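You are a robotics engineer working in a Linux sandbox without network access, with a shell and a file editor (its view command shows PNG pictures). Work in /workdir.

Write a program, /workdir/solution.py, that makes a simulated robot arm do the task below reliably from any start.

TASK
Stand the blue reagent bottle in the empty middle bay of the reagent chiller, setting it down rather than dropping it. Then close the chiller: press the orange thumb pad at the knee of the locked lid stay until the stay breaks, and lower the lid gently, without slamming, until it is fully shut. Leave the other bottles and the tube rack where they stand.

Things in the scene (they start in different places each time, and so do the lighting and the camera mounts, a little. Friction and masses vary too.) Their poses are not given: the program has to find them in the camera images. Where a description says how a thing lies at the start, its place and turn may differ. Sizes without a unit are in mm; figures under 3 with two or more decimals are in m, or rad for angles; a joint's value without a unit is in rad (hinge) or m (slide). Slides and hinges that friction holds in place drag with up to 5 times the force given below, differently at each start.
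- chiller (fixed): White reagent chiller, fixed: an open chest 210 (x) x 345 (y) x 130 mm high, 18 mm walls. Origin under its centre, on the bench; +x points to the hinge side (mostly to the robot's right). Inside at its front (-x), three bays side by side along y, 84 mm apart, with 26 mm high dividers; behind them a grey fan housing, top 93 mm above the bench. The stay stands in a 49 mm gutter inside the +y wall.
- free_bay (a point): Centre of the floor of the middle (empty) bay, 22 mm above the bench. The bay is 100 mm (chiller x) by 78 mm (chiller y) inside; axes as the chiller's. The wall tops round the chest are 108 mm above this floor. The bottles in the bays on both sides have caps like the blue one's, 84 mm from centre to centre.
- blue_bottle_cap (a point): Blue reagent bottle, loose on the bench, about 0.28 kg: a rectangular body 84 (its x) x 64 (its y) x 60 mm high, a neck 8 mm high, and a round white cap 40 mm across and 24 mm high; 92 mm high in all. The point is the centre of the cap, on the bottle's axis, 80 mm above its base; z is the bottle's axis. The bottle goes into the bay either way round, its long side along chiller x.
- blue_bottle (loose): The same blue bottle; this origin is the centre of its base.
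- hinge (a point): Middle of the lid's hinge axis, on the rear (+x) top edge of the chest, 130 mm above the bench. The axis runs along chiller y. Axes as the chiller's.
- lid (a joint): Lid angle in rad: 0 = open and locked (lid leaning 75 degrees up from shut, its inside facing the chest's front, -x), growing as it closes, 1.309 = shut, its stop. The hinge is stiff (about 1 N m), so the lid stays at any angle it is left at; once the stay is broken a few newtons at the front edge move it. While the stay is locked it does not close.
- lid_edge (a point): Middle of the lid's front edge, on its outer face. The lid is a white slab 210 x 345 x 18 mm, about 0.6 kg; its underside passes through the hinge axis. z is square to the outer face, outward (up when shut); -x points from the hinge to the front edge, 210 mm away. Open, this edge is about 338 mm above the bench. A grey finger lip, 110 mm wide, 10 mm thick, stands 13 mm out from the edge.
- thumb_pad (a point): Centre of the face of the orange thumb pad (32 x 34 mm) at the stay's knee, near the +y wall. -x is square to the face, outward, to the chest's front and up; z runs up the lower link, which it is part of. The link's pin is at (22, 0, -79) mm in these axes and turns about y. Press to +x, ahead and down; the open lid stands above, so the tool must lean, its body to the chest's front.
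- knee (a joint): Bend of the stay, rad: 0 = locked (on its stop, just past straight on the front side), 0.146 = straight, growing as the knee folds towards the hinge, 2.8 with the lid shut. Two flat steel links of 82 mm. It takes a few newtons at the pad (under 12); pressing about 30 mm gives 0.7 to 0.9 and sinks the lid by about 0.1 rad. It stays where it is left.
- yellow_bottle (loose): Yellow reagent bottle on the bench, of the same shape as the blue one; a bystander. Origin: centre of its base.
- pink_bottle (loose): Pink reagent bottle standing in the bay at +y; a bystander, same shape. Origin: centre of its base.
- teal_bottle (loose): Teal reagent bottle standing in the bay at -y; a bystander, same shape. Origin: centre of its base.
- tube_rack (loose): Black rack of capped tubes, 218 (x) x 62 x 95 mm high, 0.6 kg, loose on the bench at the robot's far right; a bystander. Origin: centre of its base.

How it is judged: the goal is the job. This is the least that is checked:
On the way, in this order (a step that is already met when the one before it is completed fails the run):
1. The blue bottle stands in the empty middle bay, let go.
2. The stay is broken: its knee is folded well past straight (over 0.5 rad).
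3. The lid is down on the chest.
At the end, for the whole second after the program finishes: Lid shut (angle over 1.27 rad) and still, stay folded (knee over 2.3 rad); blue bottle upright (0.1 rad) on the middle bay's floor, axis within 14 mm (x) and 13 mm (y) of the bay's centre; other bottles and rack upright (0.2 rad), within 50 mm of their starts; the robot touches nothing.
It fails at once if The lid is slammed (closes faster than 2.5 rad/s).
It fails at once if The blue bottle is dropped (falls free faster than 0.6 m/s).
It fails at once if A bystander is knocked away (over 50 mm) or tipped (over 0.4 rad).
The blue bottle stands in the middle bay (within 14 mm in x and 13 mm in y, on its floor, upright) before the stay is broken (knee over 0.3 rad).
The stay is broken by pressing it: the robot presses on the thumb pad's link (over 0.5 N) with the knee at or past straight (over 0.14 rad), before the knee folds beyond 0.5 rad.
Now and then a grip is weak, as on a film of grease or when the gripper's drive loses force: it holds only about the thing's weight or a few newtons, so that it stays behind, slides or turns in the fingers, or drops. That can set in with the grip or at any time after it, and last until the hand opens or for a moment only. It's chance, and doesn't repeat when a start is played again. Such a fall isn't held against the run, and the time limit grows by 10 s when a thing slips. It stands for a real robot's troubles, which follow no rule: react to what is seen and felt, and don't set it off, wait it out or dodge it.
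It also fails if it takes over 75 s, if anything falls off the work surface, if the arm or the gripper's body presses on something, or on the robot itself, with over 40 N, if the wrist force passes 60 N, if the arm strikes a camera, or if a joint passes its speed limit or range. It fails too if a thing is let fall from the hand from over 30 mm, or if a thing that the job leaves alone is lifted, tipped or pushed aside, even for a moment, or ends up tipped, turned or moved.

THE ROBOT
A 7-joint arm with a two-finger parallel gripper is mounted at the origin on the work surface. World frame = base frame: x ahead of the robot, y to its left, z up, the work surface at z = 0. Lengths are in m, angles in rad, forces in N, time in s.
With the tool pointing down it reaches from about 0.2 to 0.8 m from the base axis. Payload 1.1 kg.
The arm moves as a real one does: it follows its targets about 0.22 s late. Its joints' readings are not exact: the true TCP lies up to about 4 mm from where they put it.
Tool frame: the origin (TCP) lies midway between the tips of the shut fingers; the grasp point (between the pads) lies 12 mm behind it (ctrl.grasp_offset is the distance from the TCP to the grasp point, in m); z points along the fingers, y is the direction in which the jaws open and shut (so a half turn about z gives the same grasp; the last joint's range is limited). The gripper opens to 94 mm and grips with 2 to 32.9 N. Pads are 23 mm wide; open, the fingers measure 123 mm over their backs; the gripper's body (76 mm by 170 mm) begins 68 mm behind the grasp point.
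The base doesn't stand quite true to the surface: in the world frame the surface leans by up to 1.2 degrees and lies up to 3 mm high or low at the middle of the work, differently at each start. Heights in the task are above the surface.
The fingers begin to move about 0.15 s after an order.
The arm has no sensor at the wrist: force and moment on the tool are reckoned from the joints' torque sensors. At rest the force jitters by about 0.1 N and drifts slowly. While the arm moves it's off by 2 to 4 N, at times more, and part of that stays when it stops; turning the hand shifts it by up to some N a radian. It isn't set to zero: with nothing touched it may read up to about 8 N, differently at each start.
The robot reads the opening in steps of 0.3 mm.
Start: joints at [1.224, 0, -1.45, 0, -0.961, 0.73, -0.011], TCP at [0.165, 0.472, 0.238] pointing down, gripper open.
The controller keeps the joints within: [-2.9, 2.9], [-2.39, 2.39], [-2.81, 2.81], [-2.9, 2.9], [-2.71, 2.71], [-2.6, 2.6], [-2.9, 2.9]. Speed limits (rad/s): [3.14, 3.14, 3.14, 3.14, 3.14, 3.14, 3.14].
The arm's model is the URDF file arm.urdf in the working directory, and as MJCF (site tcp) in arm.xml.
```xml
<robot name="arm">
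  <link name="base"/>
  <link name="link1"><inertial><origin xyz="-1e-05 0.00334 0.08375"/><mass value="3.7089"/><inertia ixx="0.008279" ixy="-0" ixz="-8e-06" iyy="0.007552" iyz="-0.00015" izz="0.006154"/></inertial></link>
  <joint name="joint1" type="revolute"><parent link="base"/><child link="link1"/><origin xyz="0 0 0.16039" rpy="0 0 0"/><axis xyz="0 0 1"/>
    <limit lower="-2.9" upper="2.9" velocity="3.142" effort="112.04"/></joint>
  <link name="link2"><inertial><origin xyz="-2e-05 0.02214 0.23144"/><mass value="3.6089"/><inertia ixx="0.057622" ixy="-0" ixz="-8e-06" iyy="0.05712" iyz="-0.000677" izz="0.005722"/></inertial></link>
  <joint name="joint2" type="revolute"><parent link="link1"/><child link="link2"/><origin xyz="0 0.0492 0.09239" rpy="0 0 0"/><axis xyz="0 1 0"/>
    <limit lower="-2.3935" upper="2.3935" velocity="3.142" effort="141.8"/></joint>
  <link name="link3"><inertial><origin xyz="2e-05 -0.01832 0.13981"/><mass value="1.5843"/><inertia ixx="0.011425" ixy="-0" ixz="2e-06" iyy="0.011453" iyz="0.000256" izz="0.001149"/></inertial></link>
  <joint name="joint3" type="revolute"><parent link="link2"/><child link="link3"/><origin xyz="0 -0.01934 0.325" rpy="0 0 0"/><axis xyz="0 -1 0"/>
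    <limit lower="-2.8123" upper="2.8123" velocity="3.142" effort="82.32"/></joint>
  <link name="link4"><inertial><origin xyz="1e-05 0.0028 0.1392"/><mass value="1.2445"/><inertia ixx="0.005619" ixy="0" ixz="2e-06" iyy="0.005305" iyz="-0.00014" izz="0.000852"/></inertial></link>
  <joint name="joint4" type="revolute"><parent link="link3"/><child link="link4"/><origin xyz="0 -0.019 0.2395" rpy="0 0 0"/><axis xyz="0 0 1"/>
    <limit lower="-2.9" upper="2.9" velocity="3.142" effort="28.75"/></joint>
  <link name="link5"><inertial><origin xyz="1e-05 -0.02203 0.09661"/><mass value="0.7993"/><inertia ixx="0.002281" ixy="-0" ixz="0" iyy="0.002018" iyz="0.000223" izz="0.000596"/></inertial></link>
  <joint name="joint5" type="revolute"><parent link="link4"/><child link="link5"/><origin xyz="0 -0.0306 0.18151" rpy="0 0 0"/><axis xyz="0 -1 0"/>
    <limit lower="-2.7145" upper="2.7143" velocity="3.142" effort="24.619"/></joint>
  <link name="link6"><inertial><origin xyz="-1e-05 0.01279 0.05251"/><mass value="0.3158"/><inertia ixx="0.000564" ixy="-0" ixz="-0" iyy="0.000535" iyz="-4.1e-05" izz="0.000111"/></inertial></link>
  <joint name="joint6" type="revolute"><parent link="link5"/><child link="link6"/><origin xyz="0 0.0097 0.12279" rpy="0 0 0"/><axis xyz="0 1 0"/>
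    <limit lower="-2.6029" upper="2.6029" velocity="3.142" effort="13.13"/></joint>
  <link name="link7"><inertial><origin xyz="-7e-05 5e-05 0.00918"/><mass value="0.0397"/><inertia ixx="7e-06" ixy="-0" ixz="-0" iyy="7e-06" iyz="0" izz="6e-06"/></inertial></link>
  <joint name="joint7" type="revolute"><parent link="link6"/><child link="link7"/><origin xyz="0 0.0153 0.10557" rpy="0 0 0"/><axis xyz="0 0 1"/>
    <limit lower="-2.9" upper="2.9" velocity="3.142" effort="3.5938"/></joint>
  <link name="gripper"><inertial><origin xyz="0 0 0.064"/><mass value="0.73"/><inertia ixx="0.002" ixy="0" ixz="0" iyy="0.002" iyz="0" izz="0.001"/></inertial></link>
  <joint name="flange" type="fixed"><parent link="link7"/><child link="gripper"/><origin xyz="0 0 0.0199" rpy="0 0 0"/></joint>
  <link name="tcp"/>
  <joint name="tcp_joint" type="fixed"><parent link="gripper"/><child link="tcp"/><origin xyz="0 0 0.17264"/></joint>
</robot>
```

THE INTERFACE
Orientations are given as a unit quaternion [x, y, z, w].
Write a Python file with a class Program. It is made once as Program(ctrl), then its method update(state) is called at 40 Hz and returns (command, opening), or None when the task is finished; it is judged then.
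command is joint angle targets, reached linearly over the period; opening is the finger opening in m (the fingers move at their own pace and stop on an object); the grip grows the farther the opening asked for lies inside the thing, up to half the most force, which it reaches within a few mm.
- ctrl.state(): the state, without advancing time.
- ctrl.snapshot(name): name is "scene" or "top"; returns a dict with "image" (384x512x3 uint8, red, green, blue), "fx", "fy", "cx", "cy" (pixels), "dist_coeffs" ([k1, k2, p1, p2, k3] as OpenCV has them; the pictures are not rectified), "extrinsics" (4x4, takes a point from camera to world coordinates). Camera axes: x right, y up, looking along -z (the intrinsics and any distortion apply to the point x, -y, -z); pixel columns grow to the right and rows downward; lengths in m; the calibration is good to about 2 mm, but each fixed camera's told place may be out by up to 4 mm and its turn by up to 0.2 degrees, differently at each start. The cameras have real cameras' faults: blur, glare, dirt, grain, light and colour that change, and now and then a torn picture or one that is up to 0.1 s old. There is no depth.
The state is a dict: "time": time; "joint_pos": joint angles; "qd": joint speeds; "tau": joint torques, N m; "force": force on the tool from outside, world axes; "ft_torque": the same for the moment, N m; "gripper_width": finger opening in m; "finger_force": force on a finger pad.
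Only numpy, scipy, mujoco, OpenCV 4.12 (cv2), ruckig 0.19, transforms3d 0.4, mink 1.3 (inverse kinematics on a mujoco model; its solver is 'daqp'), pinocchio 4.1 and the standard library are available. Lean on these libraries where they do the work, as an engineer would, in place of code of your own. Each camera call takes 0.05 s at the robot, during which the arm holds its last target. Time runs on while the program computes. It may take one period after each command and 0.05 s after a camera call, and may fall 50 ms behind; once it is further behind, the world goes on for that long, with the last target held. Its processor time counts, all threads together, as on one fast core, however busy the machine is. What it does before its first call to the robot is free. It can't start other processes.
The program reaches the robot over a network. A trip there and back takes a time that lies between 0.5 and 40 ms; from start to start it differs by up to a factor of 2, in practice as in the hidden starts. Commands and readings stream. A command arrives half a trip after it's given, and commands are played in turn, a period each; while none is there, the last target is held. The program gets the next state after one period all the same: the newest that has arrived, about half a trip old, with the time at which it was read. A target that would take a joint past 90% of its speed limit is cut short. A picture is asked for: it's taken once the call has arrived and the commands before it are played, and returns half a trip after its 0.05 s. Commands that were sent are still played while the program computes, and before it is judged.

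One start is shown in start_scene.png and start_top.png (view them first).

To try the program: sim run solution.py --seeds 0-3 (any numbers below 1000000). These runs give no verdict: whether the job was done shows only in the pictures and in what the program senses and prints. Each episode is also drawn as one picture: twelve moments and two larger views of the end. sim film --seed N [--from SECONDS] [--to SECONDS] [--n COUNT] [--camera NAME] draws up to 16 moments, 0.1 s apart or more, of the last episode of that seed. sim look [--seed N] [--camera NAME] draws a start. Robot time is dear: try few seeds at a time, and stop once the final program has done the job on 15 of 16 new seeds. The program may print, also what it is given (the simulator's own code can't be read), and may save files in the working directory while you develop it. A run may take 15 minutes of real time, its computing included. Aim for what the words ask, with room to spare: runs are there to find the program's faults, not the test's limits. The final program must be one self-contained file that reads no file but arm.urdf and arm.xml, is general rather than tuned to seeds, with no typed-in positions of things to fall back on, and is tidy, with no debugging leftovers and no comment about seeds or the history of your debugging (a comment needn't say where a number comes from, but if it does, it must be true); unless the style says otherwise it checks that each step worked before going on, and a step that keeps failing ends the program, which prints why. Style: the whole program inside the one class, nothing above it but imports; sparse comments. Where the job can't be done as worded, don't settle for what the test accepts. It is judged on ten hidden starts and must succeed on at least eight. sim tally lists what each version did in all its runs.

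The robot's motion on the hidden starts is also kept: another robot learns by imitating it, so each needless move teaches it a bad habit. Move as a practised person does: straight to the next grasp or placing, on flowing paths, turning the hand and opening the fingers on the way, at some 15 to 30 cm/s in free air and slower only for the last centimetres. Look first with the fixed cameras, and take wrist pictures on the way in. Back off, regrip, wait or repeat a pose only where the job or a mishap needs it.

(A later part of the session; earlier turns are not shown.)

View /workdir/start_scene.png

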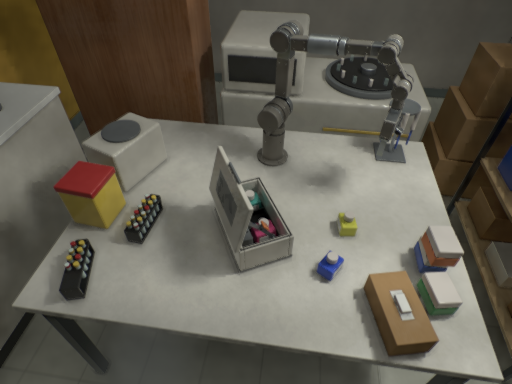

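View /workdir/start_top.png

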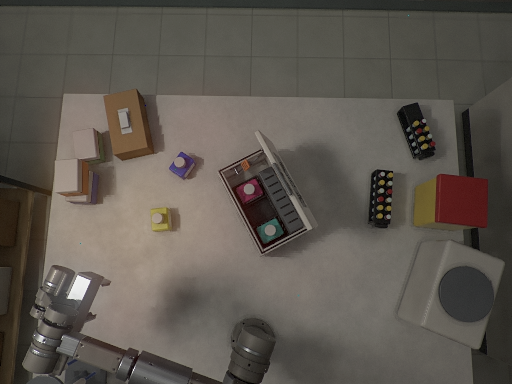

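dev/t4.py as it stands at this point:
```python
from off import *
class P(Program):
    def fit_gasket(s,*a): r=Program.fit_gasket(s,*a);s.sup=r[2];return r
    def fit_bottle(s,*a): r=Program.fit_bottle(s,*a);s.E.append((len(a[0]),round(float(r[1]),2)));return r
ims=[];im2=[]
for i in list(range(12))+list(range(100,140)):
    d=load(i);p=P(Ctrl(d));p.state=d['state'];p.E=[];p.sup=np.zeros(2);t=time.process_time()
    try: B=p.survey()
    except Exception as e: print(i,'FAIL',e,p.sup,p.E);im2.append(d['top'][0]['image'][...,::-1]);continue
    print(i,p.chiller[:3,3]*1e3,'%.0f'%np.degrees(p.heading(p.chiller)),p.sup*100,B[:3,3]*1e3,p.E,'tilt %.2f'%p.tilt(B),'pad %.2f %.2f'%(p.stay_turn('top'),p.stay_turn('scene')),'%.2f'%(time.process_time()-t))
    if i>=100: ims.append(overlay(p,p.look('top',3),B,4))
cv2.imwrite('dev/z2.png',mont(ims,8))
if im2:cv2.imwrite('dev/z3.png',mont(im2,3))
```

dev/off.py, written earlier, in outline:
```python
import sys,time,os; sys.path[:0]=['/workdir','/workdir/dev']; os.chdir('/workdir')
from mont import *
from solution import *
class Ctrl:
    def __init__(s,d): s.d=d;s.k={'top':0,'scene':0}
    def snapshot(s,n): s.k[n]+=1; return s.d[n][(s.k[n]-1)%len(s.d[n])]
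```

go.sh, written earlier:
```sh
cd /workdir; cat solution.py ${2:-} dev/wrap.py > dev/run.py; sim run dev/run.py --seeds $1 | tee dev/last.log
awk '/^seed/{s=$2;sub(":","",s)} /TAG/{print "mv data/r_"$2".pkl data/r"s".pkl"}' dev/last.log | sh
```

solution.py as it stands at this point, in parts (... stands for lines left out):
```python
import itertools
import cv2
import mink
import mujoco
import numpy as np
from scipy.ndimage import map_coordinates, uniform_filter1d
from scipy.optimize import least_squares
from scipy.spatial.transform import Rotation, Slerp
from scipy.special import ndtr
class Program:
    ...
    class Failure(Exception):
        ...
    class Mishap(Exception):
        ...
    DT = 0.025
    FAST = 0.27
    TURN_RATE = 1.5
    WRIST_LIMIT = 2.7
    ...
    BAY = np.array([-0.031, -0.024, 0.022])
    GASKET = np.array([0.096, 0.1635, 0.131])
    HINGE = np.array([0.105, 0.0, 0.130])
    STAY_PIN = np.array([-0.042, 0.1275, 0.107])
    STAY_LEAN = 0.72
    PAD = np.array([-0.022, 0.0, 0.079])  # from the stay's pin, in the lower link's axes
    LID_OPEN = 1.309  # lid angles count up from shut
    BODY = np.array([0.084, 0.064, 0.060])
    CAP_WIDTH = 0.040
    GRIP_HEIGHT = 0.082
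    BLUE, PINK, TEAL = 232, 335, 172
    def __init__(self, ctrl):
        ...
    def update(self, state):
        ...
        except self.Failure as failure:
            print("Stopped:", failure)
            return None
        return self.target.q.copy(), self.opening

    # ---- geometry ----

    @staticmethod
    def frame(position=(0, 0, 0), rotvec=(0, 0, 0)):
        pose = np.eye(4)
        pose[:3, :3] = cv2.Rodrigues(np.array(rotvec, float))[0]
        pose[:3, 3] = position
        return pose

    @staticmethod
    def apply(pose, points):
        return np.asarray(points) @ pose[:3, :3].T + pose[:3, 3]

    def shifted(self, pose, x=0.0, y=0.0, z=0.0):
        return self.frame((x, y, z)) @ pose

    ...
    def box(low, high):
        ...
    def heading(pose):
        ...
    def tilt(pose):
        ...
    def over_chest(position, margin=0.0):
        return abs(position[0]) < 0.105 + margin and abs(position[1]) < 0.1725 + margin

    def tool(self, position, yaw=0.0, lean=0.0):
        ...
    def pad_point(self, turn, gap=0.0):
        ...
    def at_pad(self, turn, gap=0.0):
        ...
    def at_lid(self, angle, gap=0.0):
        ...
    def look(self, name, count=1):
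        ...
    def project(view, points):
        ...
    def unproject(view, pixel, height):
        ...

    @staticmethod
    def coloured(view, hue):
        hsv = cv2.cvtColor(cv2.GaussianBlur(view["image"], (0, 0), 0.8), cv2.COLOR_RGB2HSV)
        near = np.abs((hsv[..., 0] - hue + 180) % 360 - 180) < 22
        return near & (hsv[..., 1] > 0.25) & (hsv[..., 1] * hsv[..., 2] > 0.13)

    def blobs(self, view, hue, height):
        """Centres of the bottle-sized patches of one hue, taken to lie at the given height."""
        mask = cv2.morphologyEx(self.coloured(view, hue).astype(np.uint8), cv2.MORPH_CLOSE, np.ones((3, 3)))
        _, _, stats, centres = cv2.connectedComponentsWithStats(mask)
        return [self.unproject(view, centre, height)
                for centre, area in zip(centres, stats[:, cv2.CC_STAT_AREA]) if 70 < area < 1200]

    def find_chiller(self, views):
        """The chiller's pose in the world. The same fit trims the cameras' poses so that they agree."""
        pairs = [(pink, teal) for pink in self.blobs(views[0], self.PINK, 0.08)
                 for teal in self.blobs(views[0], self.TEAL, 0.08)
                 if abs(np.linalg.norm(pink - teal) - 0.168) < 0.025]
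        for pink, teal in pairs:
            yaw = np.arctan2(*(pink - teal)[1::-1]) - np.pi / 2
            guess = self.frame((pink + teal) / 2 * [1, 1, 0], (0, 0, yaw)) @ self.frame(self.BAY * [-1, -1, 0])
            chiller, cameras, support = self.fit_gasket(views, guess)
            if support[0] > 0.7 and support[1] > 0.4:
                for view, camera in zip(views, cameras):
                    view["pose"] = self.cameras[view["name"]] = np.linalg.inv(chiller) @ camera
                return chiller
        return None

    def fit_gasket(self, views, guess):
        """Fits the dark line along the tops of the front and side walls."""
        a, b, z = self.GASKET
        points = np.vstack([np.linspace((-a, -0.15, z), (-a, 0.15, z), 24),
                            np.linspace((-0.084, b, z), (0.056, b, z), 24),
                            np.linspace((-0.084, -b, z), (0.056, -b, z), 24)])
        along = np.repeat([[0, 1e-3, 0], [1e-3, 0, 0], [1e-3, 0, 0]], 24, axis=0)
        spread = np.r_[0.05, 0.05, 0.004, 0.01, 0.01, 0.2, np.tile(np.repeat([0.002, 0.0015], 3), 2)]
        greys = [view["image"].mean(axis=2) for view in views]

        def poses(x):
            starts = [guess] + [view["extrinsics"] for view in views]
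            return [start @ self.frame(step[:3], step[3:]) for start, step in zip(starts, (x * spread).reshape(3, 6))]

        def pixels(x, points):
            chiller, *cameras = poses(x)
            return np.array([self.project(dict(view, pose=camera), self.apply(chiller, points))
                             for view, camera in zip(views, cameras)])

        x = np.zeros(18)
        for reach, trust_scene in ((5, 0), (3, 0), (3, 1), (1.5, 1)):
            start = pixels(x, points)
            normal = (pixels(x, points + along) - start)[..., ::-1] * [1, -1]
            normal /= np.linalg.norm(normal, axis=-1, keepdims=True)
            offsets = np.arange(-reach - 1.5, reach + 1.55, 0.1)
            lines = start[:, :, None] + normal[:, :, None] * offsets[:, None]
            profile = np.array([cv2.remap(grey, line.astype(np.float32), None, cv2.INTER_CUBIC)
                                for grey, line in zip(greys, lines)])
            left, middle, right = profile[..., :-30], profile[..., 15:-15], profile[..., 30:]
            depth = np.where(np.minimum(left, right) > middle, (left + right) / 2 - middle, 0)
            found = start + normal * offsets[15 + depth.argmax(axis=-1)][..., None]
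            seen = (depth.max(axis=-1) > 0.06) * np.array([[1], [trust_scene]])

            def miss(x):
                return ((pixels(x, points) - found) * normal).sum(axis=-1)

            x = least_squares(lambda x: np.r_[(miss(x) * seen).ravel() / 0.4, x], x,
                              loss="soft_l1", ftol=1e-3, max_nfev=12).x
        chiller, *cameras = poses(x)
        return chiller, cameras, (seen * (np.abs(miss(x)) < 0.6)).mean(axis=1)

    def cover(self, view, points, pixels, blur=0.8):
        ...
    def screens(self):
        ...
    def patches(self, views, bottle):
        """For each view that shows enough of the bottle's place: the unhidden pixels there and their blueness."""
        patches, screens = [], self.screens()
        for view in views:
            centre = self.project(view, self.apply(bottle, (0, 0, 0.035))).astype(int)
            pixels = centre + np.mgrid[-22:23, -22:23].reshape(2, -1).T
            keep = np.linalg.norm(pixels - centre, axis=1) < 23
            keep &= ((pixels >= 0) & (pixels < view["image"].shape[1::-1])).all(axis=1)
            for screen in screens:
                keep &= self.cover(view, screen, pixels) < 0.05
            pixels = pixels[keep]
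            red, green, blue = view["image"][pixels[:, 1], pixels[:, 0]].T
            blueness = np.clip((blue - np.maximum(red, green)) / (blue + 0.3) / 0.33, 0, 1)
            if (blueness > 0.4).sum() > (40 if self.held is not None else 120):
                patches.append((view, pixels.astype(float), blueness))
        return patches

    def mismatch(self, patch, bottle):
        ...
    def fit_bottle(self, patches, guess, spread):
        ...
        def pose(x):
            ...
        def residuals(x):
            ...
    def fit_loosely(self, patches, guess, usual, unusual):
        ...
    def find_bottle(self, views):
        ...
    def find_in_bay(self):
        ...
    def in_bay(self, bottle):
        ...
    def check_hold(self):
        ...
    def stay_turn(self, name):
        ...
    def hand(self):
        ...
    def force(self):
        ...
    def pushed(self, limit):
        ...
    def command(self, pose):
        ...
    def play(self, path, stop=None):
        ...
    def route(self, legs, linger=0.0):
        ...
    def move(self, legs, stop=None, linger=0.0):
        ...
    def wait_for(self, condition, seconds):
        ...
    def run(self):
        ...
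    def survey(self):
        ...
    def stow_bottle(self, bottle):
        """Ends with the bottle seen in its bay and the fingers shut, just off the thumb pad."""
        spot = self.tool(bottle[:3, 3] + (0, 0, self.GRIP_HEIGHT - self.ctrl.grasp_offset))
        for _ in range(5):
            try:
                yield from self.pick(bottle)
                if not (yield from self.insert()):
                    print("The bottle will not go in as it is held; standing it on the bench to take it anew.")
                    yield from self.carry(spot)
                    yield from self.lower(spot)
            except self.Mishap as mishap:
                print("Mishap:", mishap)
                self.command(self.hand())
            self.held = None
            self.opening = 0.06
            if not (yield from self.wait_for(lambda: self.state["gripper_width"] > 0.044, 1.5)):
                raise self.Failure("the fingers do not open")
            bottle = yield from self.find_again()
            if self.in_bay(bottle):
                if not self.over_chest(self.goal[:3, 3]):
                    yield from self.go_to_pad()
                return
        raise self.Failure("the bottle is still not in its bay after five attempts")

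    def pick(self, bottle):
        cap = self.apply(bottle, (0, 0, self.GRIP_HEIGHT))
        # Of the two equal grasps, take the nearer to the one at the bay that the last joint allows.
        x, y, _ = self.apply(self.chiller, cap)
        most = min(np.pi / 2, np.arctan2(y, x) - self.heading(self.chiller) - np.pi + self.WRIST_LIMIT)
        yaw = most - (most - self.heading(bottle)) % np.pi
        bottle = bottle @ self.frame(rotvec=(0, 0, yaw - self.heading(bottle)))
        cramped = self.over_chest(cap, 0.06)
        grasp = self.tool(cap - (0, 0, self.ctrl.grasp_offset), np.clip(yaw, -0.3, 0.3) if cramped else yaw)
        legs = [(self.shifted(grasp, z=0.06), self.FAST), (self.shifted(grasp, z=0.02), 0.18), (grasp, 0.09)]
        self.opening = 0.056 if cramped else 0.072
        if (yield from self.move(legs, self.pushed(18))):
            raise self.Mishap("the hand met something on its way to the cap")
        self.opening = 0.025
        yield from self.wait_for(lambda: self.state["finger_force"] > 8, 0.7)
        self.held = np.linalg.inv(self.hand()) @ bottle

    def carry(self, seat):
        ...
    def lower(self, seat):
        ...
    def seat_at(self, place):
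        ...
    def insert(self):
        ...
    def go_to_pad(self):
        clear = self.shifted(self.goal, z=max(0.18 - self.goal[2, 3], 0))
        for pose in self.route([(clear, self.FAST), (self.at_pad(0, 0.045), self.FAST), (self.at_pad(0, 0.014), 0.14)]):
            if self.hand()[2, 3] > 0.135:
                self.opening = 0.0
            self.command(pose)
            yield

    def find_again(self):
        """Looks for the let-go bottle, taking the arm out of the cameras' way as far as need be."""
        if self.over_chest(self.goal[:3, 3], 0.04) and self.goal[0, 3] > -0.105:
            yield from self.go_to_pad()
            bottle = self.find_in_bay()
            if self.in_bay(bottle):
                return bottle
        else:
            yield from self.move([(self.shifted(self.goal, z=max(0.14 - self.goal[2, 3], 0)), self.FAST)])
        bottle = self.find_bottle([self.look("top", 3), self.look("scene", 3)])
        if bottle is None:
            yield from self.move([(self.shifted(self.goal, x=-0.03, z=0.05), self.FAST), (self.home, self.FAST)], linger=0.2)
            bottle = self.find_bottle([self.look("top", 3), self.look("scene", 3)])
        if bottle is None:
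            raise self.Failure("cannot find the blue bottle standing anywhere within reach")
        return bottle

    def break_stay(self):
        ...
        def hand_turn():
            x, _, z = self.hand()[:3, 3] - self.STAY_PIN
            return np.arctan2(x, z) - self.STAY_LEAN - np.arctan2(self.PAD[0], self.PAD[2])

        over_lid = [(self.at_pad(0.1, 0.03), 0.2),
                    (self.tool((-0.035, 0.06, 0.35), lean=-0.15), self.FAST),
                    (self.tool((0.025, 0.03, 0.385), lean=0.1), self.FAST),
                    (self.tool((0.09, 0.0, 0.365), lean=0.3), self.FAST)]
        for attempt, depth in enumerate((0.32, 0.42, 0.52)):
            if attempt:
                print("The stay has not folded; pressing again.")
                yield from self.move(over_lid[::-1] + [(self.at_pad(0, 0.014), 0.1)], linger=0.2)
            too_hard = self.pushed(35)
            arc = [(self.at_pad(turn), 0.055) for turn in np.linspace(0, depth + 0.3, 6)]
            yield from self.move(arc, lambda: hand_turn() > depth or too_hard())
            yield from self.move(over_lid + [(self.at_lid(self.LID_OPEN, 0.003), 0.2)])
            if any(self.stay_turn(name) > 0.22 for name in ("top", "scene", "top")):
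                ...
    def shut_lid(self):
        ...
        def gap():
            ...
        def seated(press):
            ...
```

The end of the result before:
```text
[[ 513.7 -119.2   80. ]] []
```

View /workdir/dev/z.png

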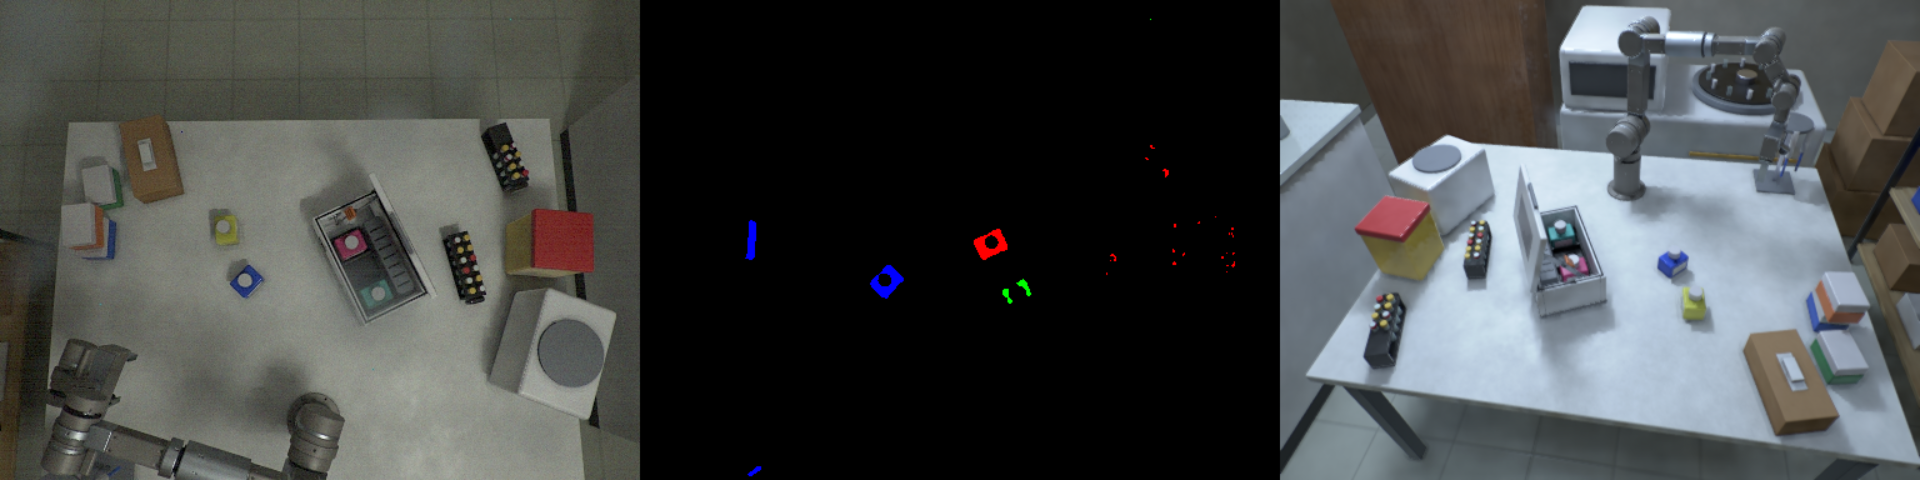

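```bash
cd /workdir; python - <<'E'
s=open('solution.py').read()
a=s.index("    @staticmethod\n    def coloured");b=s.index("        along = np.repeat")
s=s[:a]+'''    def blobs(self, view, hue, height):
        """Centres of the bottle-sized patches of one hue, taken to lie at the given height."""
        hsv = cv2.cvtColor(cv2.GaussianBlur(view["image"], (0, 0), 0.8), cv2.COLOR_RGB2HSV)
        mask = np.abs((hsv[..., 0] - hue + 180) % 360 - 180) < 22
        mask &= (hsv[..., 1] > 0.25) & (hsv[..., 1] * hsv[..., 2] > 0.13)
        mask = cv2.morphologyEx(mask.astype(np.uint8), cv2.MORPH_CLOSE, np.ones((3, 3)))
        _, _, stats, centres = cv2.connectedComponentsWithStats(mask)
        return [self.unproject(view, centre, height)
                for centre, area in zip(centres, stats[:, cv2.CC_STAT_AREA]) if 70 < area < 1200]

    def gasket(self):
        """Points on the dark line along the tops of the front and side walls."""
        a, b, z = self.GASKET
        return np.vstack([np.linspace((-a, -0.15, z), (-a, 0.15, z), 24),
                          np.linspace((-0.084, b, z), (0.056, b, z), 24),
                          np.linspace((-0.084, -b, z), (0.056, -b, z), 24)])

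    def chiller_guesses(self, views):
        """Rough poses, best first: round each pink or teal bottle, where the gasket best meets dark lines."""
        top = views[0]
        lines = cv2.morphologyEx(top["image"].mean(axis=2), cv2.MORPH_BLACKHAT, np.ones((4, 4)))
        lines = cv2.GaussianBlur(np.clip(lines - 0.05, 0, 0.2), (0, 0), 1.2)
        yaws = np.radians(np.arange(0, 360, 3))
        turns = Rotation.from_euler("z", yaws[:, None]).as_matrix()
        shifts = np.array([(x, y, 0) for x in range(-2, 3) for y in range(-2, 3)]) * 0.006
        guesses = []
        for view, (hue, side) in itertools.product(views, ((self.PINK, 0.084), (self.TEAL, -0.084))):
            for centre in self.blobs(view, hue, 0.08):
                origins = (centre * [1, 1, 0] - turns @ (self.BAY * [1, 1, 0] + (0, side, 0)))[:, None] + shifts
                points = origins[:, :, None] + (self.gasket()[::3] @ turns.transpose(0, 2, 1))[:, None]
                u, v = np.moveaxis(self.project(top, points), -1, 0)
                score = map_coordinates(lines, [v, u], order=0).mean(axis=-1)
                turn, shift = np.unravel_index(score.argmax(), score.shape)
                guesses.append((score.max(), self.frame(origins[turn, shift], (0, 0, yaws[turn]))))
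        return [guess for _, guess in sorted(guesses, key=lambda guess: -guess[0])]

    def find_chiller(self, views):
        """The chiller's pose in the world. The same fit trims the cameras' poses so that they agree."""
        for guess in self.chiller_guesses(views)[:4]:
            chiller, cameras, support = self.fit_gasket(views, guess)
            if support[0] > 0.7 and support[1] > 0.4:
                for view, camera in zip(views, cameras):
                    view["pose"] = self.cameras[view["name"]] = np.linalg.inv(chiller) @ camera
                return chiller
        return None

    def fit_gasket(self, views, guess):
        """The chiller's pose, the cameras' poses and the share of the gasket found in each view."""
        points = self.gasket()
'''+s[b:]
s=s.replace("((5, 0), (3, 0), (3, 1), (1.5, 1))","((3.5, 0), (2, 0), (3.5, 1), (1.5, 1))")
s=s.replace('''            blueness = np.clip((blue - np.maximum(red, green)) / (blue + 0.3) / 0.33, 0, 1)
            if (blueness > 0.4).sum() > (40 if self.held is not None else 120):
                patches.append((view, pixels.astype(float), blueness))
''','''            blueness = (blue - np.maximum(red, green)) / (blue + 0.3)
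            if (blueness > 0.06).sum() > (60 if self.held is not None else 150):
                full = min(np.median(blueness[blueness > 0.06]) * 1.2, 0.33)
                patches.append((view, pixels.astype(float), np.clip(blueness / full, 0, 1)))
''')
s=s.replace("return abs(position[0]) < 0.105 + margin and abs(position[1]) < 0.1725 + margin","return np.linalg.norm(np.maximum(np.abs(position[:2]) - (0.105, 0.1725), 0)) <= margin")
s=s.replace("self.over_chest(cap, 0.06)","self.over_chest(cap, 0.055)").replace("self.stay_turn(name) > 0.22","self.stay_turn(name) > 0.21")
s=s.replace('''            try:
                yield from self.pick(bottle)
                if not (yield from self.insert()):
''','''            seated = False
            try:
                yield from self.pick(bottle)
                seated = yield from self.insert()
                if not seated:
''').replace("self.find_again()","self.find_again(seated)").replace("def find_again(self):","def find_again(self, seated):")
s=s.replace('''        if bottle is None:
            yield from self.move([(self.shifted(self.goal, x=-0.03''','''        if bottle is None and seated:
            print("The pictures of the bay are unclear; going by the felt touch-down.")
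            return self.frame(self.BAY)
        if bottle is None:
            yield from self.move([(self.shifted(self.goal, x=-0.03''')
s=s.replace("if self.over_chest(self.goal[:3, 3], 0.04) and self.goal[0, 3] > -0.105:","if self.over_chest(self.goal[:3, 3]):")
open('solution.py','w').write(s)
E
python dev/t4.py | cut -c1-150 | awk 'NR<4||/FAIL/||/^120/||/^110/||/^103/'
cat > dev/t5.py <<'E'
from off import *
import copy
rng=np.random.default_rng(0)
def smudge(d,n,uv,a=.75,s=22):
    Y,X=np.mgrid[:384,:512];w=(a*np.exp(-((X-uv[0])**2+(Y-uv[1])**2)/2/s/s))[...,None]
    for v in d[n]: g=np.median(v['image'][130:280,130:380],(0,1))*.8;v['image']=(v['image']*(1-w)+g*w).astype('u1')
R=[]
for i in range(100,140):
    d=load(i);p=Program(Ctrl(d));p.state=d['state'];B=p.survey();C=p.chiller
    for n,P in (('top',B[:3,3]),('scene',B[:3,3]),('top',(-.03,.06,.08)),('top',(-.03,-.11,.08)),('scene',(-.05,0,.1))):
        e=copy.deepcopy(d);smudge(e,n,p.project(dict(d[n][0],pose=p.cameras[n]),np.array(P))+rng.normal(0,8,2))
        q=Program(Ctrl(e));q.state=d['state']
        try: B2=q.survey()
        except Exception as x: print(i,n,P,x);continue
        R.append(np.r_[(q.chiller-C)[:3,3]*1e3,(q.chiller@B2-C@B)[:3,3]*1e3,np.degrees(np.arcsin(np.sin(p.heading(B)-p.heading(B2)))),np.degrees(p.tilt(B2))])
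R=np.abs(R);print(len(R),R.mean(0),np.percentile(R,95,axis=0),R.max(0))
E
python dev/t5.py
```

```text
0 [ 503.1 -120.     2.4] -80 [100. 100.] [-470.9   99.2    3. ] [(2, 0.06), (2, 0.06)] tilt 0.00 pad 0.02 0.04 0.37
1 [567.9  31.6  -2.5] -58 [100.   80.6] [-257.8  140.4    1.9] [(2, 0.04), (2, 0.04)] tilt 0.00 pad 0.02 0.02 0.32
2 [532.8 -89.5   1.4] -78 [100. 100.] [-484.1  109.6    0.9] [(2, 0.1), (2, 0.1)] tilt 0.00 pad 0.04 0.02 0.28
103 [ 471.5 -130.2   -4.1] -61 [100.   88.9] [-389.8  209.7    2.2] [(2, 0.12), (2, 0.12)] tilt 0.00 pad 0.02 0.02 0.43
110 [453.5 -11.9  -1.3] -69 [100.   84.7] [-230.6  179.     3. ] [(2, 0.05), (2, 0.05)] tilt 0.00 pad 0.04 0.04 0.28
120 [ 474.2 -171.1   -2.8] -65 [100.   91.7] [-358.8   97.3    0.9] [(2, 0.04), (2, 0.04)] tilt 0.00 pad 0.02 0.00 0.28
200 [0.  0.1 0.1 0.1 0.1 0.2 0.1 0. ] [0.1 0.2 0.2 0.3 0.3 0.7 0.5 0. ] [0.2 0.7 1.3 0.5 0.6 1.6 1.1 0. ]
```

```bash
cd /workdir; cat > dev/t6.py <<'E'
from off import *
rng=np.random.default_rng(0);W=[]
for i in list(range(12))+list(range(100,140)):
    d=load(i);p=Program(Ctrl(d));V=[p.look('top',3),p.look('scene',3)];g=p.chiller_guesses(V)[0]
    C,cams,sup=p.fit_gasket(V,g);out=[]
    for k in range(4):
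        V2=[dict(v,extrinsics=v['extrinsics']@p.frame(rng.normal(0,.001,3),rng.normal(0,.0007,3))) for v in V]
        C2,c2,s2=p.fit_gasket(V2,g@p.frame(rng.normal(0,.002,3)*[1,1,0],(0,0,rng.normal(0,.01))))
        P=p.gasket();out.append(max(np.abs(p.project(dict(v,pose=a),p.apply(C,P))-p.project(dict(v,pose=b),p.apply(C2,P))).max() for v,a,b in zip(V,cams,c2)))
    if max(out)>.5 or sup[1]<.78: print(i,sup*100,np.array(out))
E
python dev/t6.py
```

```text
110 [100.   84.7] [0.4 1.5 1.6 3.3]
116 [100.   76.4] [0.  0.  0.  0.1]
```

```bash
cd /workdir; python - <<'E'
import sys;sys.path.insert(0,'dev')
from off import *
d=load(110);p=Program(Ctrl(d));V=[p.look('top',3),p.look('scene',3)];g=p.chiller_guesses(V)[0];C,cams,sup=p.fit_gasket(V,g)
print(np.linalg.inv(V[1]['extrinsics'])@cams[1]*1e3)
ims=[]
u,w=p.project(V[1],p.apply(C,(0,0,.13))).astype(int)
for im in [s['image'] for s in d['scene']]+[np.clip(V[1]['image']*170,0,255).astype('u1')]:
    ims.append(cv2.resize(im[w-50:w+50,u-45:u+45,::-1],None,fx=5,fy=5,interpolation=cv2.INTER_CUBIC))
for c in p.project(dict(V[1],pose=cams[1]),p.apply(C,p.gasket())): cv2.circle(ims[-1],tuple(((c-(u-45,w-50)+.5)*5).astype(int)),1,(0,255,0),-1)
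cv2.imwrite('dev/z.png',np.hstack(ims))
E
```

View /workdir/dev/z.png

```text
[[1000.    -0.2    0.8   -0.9]
 [   0.2 1000.    -4.6    3.7]
 [  -0.8    4.6 1000.     0. ]
 [   0.     0.     0.  1000. ]]
```

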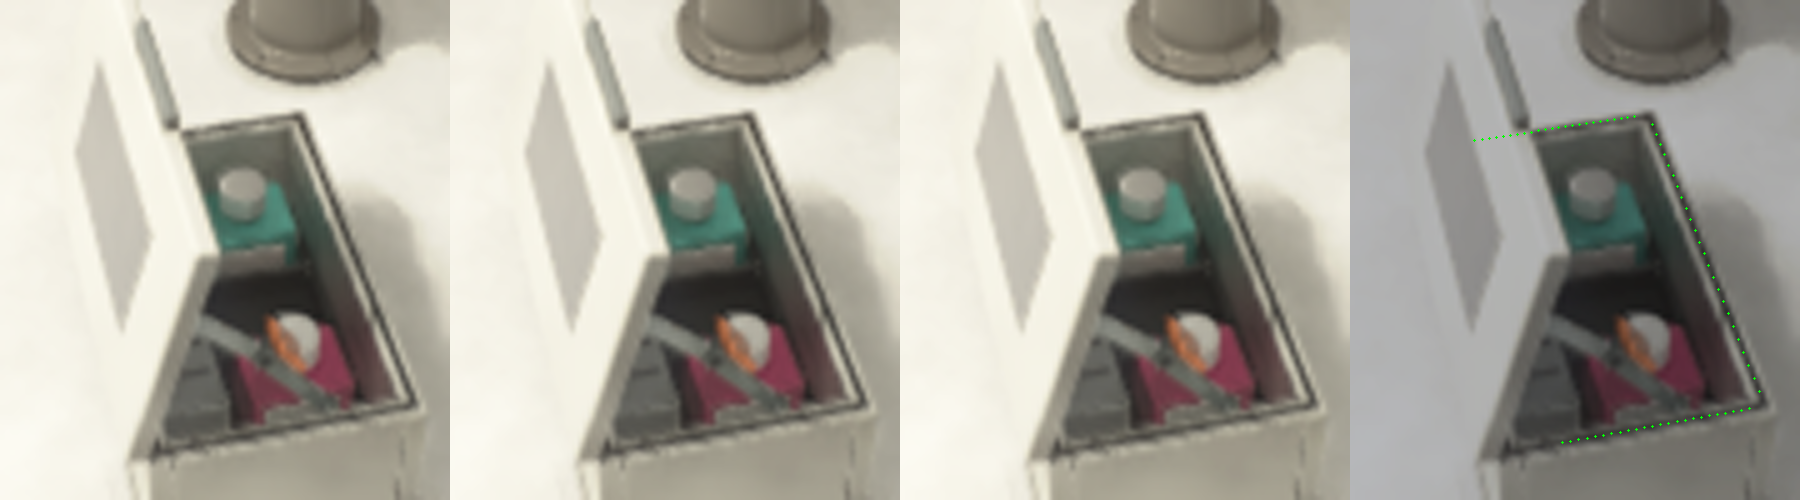

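```bash
cd /workdir; sed -i 's/((3.5, 0), (2, 0), (3.5, 1), (1.5, 1))/((3.5, 0), (2, 0), (5.5, 1), (3, 1), (1.5, 1))/' solution.py; python dev/t6.py; python dev/t4.py | grep -c FAIL
bash dev/go.sh 110,115,120,129,135,119,114,118 | grep -v 'drawn\|TAG'
```

```text
116 [100.   76.4] [0.1 0.  0.  0.1]
0
seed 110: ran (17.44 s, 0.17 s of it while the program computed)
  peaks (forces smoothed over 0.04 s; joint_speed as a share of its limit): {'wrist_N': 16.7, 'joint_speed': 0.37}
  printed:
       fit ['top', 'scene'] [-226.3  174.1    0. ] -> [-230.2  178.5    1.9] yaw 144.4 tilt 0.0 e 0.04
       fit ['top', 'scene'] [-226.3  174.1    0. ] -> [-230.2  178.5    1.9] yaw 144.5 tilt 0.0 e 0.04
    3.3 pick [-230.2  178.5    1.9] yaw -0.62 ff 16.5 w 39.5
       fit ['scene'] [-30.8 -23.7 142.7] -> [-31.9 -24.  148.7] yaw -0.1 tilt 0.1 e 0.08
    7.2 lower z [-30.6 -23.7  29.6] [ 2.  -1.9 10. ] [-0.33 -0.1  -0.03]
       fit ['top'] [-31. -24.  22.] -> [-31.7 -25.2  22. ] yaw -0.4 tilt 0.0 e 0.03
       stay top 0.38
    lowest 147.5
    Done: the bottle is in its bay and the lid is shut.
seed 115: ran (18.12 s, 0.17 s of it while the program computed)
  peaks (forces smoothed over 0.04 s; joint_speed as a share of its limit): {'wrist_N': 29.11, 'joint_speed': 0.59}
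  printed:
       fit ['top', 'scene'] [-189.1  185.     0. ] -> [-190.7  187.4    0.6] yaw 66.9 tilt 0.0 e 0.05
       fit ['top', 'scene'] [-189.1  185.     0. ] -> [-190.7  187.3    0.7] yaw 67.1 tilt 0.0 e 0.05
    3.4 pick [-190.7  187.3    0.7] yaw -1.97 ff 16.5 w 39.5
       fit ['scene'] [-31.  -23.5 143.3] -> [-29.8 -23.8 150.9] yaw -0.4 tilt 0.0 e 0.07
    7.8 lower z [-30.7 -23.9  29.9] [ 0.2 -3.9 11. ] [-0.63  0.04  0.07]
       fit ['top'] [-31. -24.  22.] -> [-32.9 -24.4  22. ] yaw -0.3 tilt 0.0 e 0.14
       stay top 0.00
       stay scene 0.42
    lowest 146.3
    Done: the bottle is in its bay and the lid is shut.
seed 120: ran (17.62 s, 0.17 s of it while the program computed)
  peaks (forces smoothed over 0.04 s; joint_speed as a share of its limit): {'wrist_N': 22.7, 'joint_speed': 0.44}
  printed:
       fit ['top', 'scene'] [-359.    95.1    0. ] -> [-358.8   97.1    0.8] yaw 21.3 tilt 0.0 e 0.04
       fit ['top', 'scene'] [-359.    95.1    0. ] -> [-358.8   97.1    0.8] yaw 21.3 tilt 0.0 e 0.04
    3.1 pick [-358.8   97.1    0.8] yaw 0.37 ff 16.5 w 39.5
       fit ['scene'] [-30.2 -22.9 144.3] -> [-28.9 -23.1 148.2] yaw 0.0 tilt 0.3 e 0.06
    7.4 lower z [-30.8 -23.8  26.9] [-0.1  1.1  7.6] [-0.21  0.12 -0.  ]
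       fit ['top'] [-31. -24.  22.] -> [-29.2 -23.2  22. ] yaw -1.0 tilt 0.0 e 0.20
       stay top 0.40
    lowest 146.9
    Done: the bottle is in its bay and the lid is shut.
seed 129: ran (18.27 s, 0.2 s of it while the program computed)
  peaks (forces smoothed over 0.04 s; joint_speed as a share of its limit): {'wrist_N': 21.5, 'joint_speed': 0.5}
  printed:
       fit ['top', 'scene'] [-408.9  292.9    0. ] -> [-4.106e+02  2.965e+02  4.000e-01] yaw 24.8 tilt 0.0 e 0.04
       fit ['top', 'scene'] [-408.9  292.9    0. ] -> [-4.106e+02  2.965e+02  4.000e-01] yaw 24.8 tilt 0.0 e 0.04
    3.3 pick [-4.106e+02  2.965e+02  4.000e-01] yaw 0.43 ff 16.5 w 39.5
       fit ['scene'] [-31.2 -23.1 143.4] -> [-26.4 -23.4 151.4] yaw 0.0 tilt 0.1 e 0.05
    8.0 lower z [-30.5 -23.6  28.8] [-2.5  0.1 11.8] [-0.29  0.4   0.03]
       fit ['top'] [-31. -24.  22.] -> [-30.3 -25.1  22. ] yaw -1.5 tilt 0.0 e 0.06
       stay top 0.42
    lowest 144.4
    Done: the bottle is in its bay and the lid is shut.
seed 135: ran (18.35 s, 0.21 s of it while the program computed)
  peaks (forces smoothed over 0.04 s; joint_speed as a share of its limit): {'wrist_N': 29.72, 'joint_speed': 0.77}
  printed:
       fit ['top', 'scene'] [-601.4  196.6    0. ] -> [-6.032e+02  2.010e+02  1.000e-01] yaw 93.6 tilt 0.0 e 0.06
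       fit ['top', 'scene'] [-601.4  196.6    0. ] -> [-6.032e+02  2.010e+02  1.000e-01] yaw 93.6 tilt 0.0 e 0.06
    2.8 pick [-6.032e+02  2.010e+02  1.000e-01] yaw -1.51 ff 16.5 w 39.2
       fit ['scene'] [-32.1 -24.3 143.9] -> [-33.4 -24.3 144.7] yaw -0.2 tilt 0.1 e 0.09
    8.0 lower z [-30.8 -23.8  26.1] [-3.1  2.2  8.4] [ 0.05  0.48 -0.03]
       fit ['top'] [-31. -24.  22.] -> [-28.  -22.2  22. ] yaw 0.0 tilt 0.0 e 0.06
       stay top 0.42
    lowest 144.6
    Done: the bottle is in its bay and the lid is shut.
seed 119: ran (17.66 s, 0.17 s of it while the program computed)
  peaks (forces smoothed over 0.04 s; joint_speed as a share of its limit): {'wrist_N': 24.65, 'joint_speed': 0.47}
  printed:
       fit ['top', 'scene'] [-392.  -155.2    0. ] -> [-394.2 -154.2    1.6] yaw 111.9 tilt 0.0 e 0.03
       fit ['top', 'scene'] [-392.  -155.2    0. ] -> [-394.1 -154.2    1.6] yaw 111.7 tilt 0.0 e 0.03
    2.8 pick [-394.1 -154.2    1.6] yaw -1.19 ff 16.5 w 39.5
       fit ['scene'] [-31.7 -25.8 142.4] -> [-32.1 -25.8 148.8] yaw -0.2 tilt 0.1 e 0.07
    7.2 lower z [-30.7 -23.7  27.7] [ 3.  -2.2 10.6] [-0.6  -0.02 -0.17]
       fit ['top'] [-31. -24.  22.] -> [-29.8 -23.   22. ] yaw 1.1 tilt 0.0 e 0.03
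       stay top 0.34
    lowest 144.5
    Done: the bottle is in its bay and the lid is shut.
seed 114: ran (18.79 s, 0.17 s of it while the program computed)
  peaks (forces smoothed over 0.04 s; joint_speed as a share of its limit): {'wrist_N': 29.92, 'joint_speed': 0.69}
  printed:
       fit ['top', 'scene'] [-394.5  307.4    0. ] -> [-3.974e+02  3.136e+02  1.000e-01] yaw 119.2 tilt 0.0 e 0.05
       fit ['top', 'scene'] [-394.5  307.4    0. ] -> [-3.973e+02  3.136e+02  1.000e-01] yaw 119.1 tilt 0.0 e 0.05
    3.7 pick [-3.974e+02  3.136e+02  1.000e-01] yaw -1.06 ff 16.5 w 39.5
       fit ['scene'] [-30.4 -24.7 144.2] -> [-31.2 -24.7 147.8] yaw -0.1 tilt 0.3 e 0.08
    8.5 lower z [-31.  -23.9  27.4] [-2.4  0.8  7.8] [ 0.06  0.09 -0.02]
       fit ['top'] [-31. -24.  22.] -> [-28.6 -22.3  22. ] yaw -0.7 tilt 0.0 e 0.07
       stay top 0.42
    lowest 145.0
    Done: the bottle is in its bay and the lid is shut.
seed 118: ran (17.29 s, 0.23 s of it while the program computed)
  peaks (forces smoothed over 0.04 s; joint_speed as a share of its limit): {'wrist_N': 29.36, 'joint_speed': 0.4}
  printed:
       fit ['top', 'scene'] [-215.    -1.2    0. ] -> [-2.173e+02  1.000e-01  2.800e+00] yaw 153.3 tilt 0.0 e 0.06
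       fit ['top', 'scene'] [-215.    -1.2    0. ] -> [-2.173e+02  1.000e-01  2.800e+00] yaw -26.7 tilt 0.0 e 0.06
    3.2 pick [-2.173e+02  1.000e-01  2.800e+00] yaw -0.47 ff 16.5 w 39.5
       fit ['scene'] [-31.9 -23.8 142.4] -> [-32.2 -24.  145.1] yaw -0.1 tilt 0.0 e 0.07
    6.9 lower z [-30.8 -23.9  26.4] [ 3.  -3.8 11.2] [-0.19 -0.36  0.07]
       fit ['top'] [-31. -24.  22.] -> [-31. -23.  22.] yaw -0.2 tilt 0.0 e 0.14
       stay top 0.38
    lowest 145.0
    Done: the bottle is in its bay and the lid is shut.
8 run
```

```bash
cd /workdir; cat > dev/kin2.py <<'E'
from off import *
np.set_printoptions(precision=2)
def trial(x,y,yaw,cost=None,gain=.02):
    p=Program(Ctrl(None));q0=load(0)['state']['joint_pos'];p.chiller=p.frame((x,y,0),(0,0,np.radians(yaw)))
    if cost is not None: p.posture_task=mink.PostureTask(p.model,cost=cost,gain=gain)
    p.target.update(q0);p.posture_task.set_target(q0);p.state=dict(joint_pos=q0,force=np.zeros(3),gripper_width=.04,finger_force=16,ft_torque=np.zeros(3),time=0);p.goal=p.hand()
    p.stay_turn=lambda n:1;p.check_hold=lambda:0
    B=np.linalg.inv(p.chiller)@p.frame((.5,.25,0),(0,0,.3));Q=[]
    try:
      for g in (p.pick(B),p.insert(),p.go_to_pad(),p.break_stay(),p.shut_lid()):
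        for _ in g: p.state['joint_pos']=p.target.q.copy();Q.append(p.target.q.copy())
    except Exception as e: print(e)
    Q=np.array(Q);print((x,y,yaw),Q.min(0),Q.max(0),'v',abs(np.diff(Q,axis=0)[:-110]).max(0)*40)
for c,g in ((None,0),([0,0,2e-3,2e-3,2e-3,2e-3,0],.02),([0,0,3e-3,2e-3,1.5e-3,1.5e-3,0],.06)):
  print(c,g)
  for a in ((.569,-.213,-57),(.60,-.25,-55),(.60,.07,-55),(.60,-.25,-82),(.43,-.25,-55),(.43,.07,-82),(.43,-.1,-80)): trial(*a,c,g)
E
python dev/kin2.py
```

```text
None 0
(0.569, -0.213, -57) [-0.53 -0.04 -1.58 -0.57 -1.08  0.42 -2.56] [ 1.22  1.05  0.08  0.21 -0.69  1.73  0.15] v [0.89 2.03 2.82 1.12 2.08 2.52 1.71]
the path leaves the arm's reach
(0.6, -0.25, -55) [-0.49 -0.04 -1.58 -0.54 -1.05  0.39 -2.6 ] [1.22 1.14 0.1  0.14 0.01 2.27 0.15] v [0.83 0.37 0.47 1.08 0.34 0.49 1.61]
(0.6, 0.07, -55) [-0.17 -0.04 -1.58 -0.6  -1.11  0.55 -2.19] [ 1.22  0.84 -0.15  0.3  -0.8   1.24  0.15] v [0.87 0.83 1.27 1.08 0.3  0.75 1.71]
(0.6, -0.25, -82) [-0.65 -0.04 -1.58 -0.6  -1.06  0.55 -2.19] [ 1.22  1.03  0.07  0.3  -0.68  1.66  0.15] v [0.81 1.24 1.99 1.08 1.39 1.79 1.36]
(0.43, -0.25, -55) [-0.67 -0.3  -1.93 -0.54 -1.15  0.38 -2.79] [ 1.22  0.63 -0.48  0.12 -0.66  1.19  0.15] v [1.18 1.38 1.7  1.16 0.46 0.77 1.7 ]
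(0.43, 0.07, -82) [-0.32 -0.26 -1.97 -0.56 -1.11  0.55 -1.93] [ 1.22  0.35 -1.17  0.32 -0.8   0.92  0.15] v [1.23 1.12 1.02 0.97 0.26 0.33 1.74]
(0.43, -0.1, -80) [-0.61 -0.28 -1.99 -0.6  -1.13  0.55 -2.26] [ 1.22  0.26 -1.04  0.26 -0.8   1.    0.15] v [1.18 0.83 0.61 1.07 0.27 0.36 1.89]
[0, 0, 0.002, 0.002, 0.002, 0.002, 0] 0.02
(0.569, -0.213, -57) [-0.53 -0.04 -1.57 -0.57 -0.96  0.42 -2.58] [ 1.22  0.94 -0.13  0.19 -0.58  1.74  0.15] v [0.89 1.35 1.7  1.12 1.01 1.67 1.71]
the path leaves the arm's reach
(0.6, -0.25, -55) [-0.49 -0.04 -1.57 -0.54 -0.96  0.41 -2.59] [ 1.22  1.1   0.04  0.14 -0.11  2.18  0.15] v [0.83 0.36 0.42 1.08 0.25 0.56 1.61]
(0.6, 0.07, -55) [-0.15 -0.04 -1.57 -0.6  -0.96  0.53 -2.22] [ 1.22  0.69 -0.44  0.28 -0.75  1.4   0.15] v [0.85 0.62 0.88 1.08 0.19 0.84 1.71]
(0.6, -0.25, -82) [-0.64 -0.04 -1.57 -0.6  -0.96  0.53 -2.21] [ 1.22  0.92 -0.15  0.28 -0.56  1.69  0.15] v [0.77 0.8  1.13 1.08 0.67 1.22 1.36]
(0.43, -0.25, -55) [-0.67 -0.28 -1.9  -0.54 -1.01  0.31 -2.79] [ 1.22  0.54 -0.64  0.12 -0.75  1.33  0.15] v [1.2  1.22 1.46 1.16 0.29 1.03 1.7 ]
(0.43, 0.07, -82) [-0.32 -0.25 -1.93 -0.56 -1.07  0.47 -1.93] [ 1.22  0.34 -1.2   0.32 -0.82  0.96  0.15] v [1.22 1.07 0.95 0.97 0.2  0.46 1.74]
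(0.43, -0.1, -80) [-0.61 -0.27 -1.95 -0.6  -1.05  0.47 -2.26] [ 1.22  0.27 -1.08  0.26 -0.82  1.06  0.15] v [1.18 0.8  0.54 1.07 0.21 0.47 1.89]
[0, 0, 0.003, 0.002, 0.0015, 0.0015, 0] 0.06
(0.569, -0.213, -57) [-0.51 -0.03 -1.55 -0.57 -1.    0.42 -2.59] [ 1.22  0.82 -0.41  0.18 -0.19  1.98  0.15] v [0.9  1.19 1.23 1.12 0.97 1.76 1.71]
the path leaves the arm's reach
(0.6, -0.25, -55) [-0.48 -0.03 -1.55 -0.54 -1.    0.44 -2.6 ] [ 1.22  1.04 -0.08  0.13  0.03  2.26  0.15] v [0.83 0.34 0.35 1.08 0.27 0.69 1.61]
(0.6, 0.07, -55) [-0.14 -0.03 -1.55 -0.61 -1.    0.5  -2.23] [ 1.22  0.58 -0.69  0.26 -0.38  1.68  0.15] v [0.8  0.57 0.63 1.08 0.42 1.02 1.71]
(0.6, -0.25, -82) [-0.62 -0.03 -1.55 -0.6  -1.    0.5  -2.23] [ 1.22  0.81 -0.41  0.27 -0.18  1.92  0.15] v [0.73 0.76 0.87 1.08 0.58 1.25 1.36]
(0.43, -0.25, -55) [-0.66 -0.22 -1.83 -0.55 -1.13  0.13 -2.8 ] [ 1.22  0.45 -0.84  0.11 -0.57  1.58  0.15] v [1.25 1.04 1.1  1.17 0.75 1.54 1.7 ]
(0.43, 0.07, -82) [-0.32 -0.21 -1.85 -0.56 -1.15  0.27 -1.93] [ 1.22  0.33 -1.26  0.31 -0.86  1.05  0.15] v [1.2  0.96 0.77 0.97 0.47 0.82 1.74]
(0.43, -0.1, -80) [-0.6  -0.23 -1.86 -0.6  -1.16  0.26 -2.26] [ 1.22  0.28 -1.17  0.26 -0.86  1.2   0.15] v [1.16 0.73 0.45 1.07 0.34 0.68 1.89]
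```

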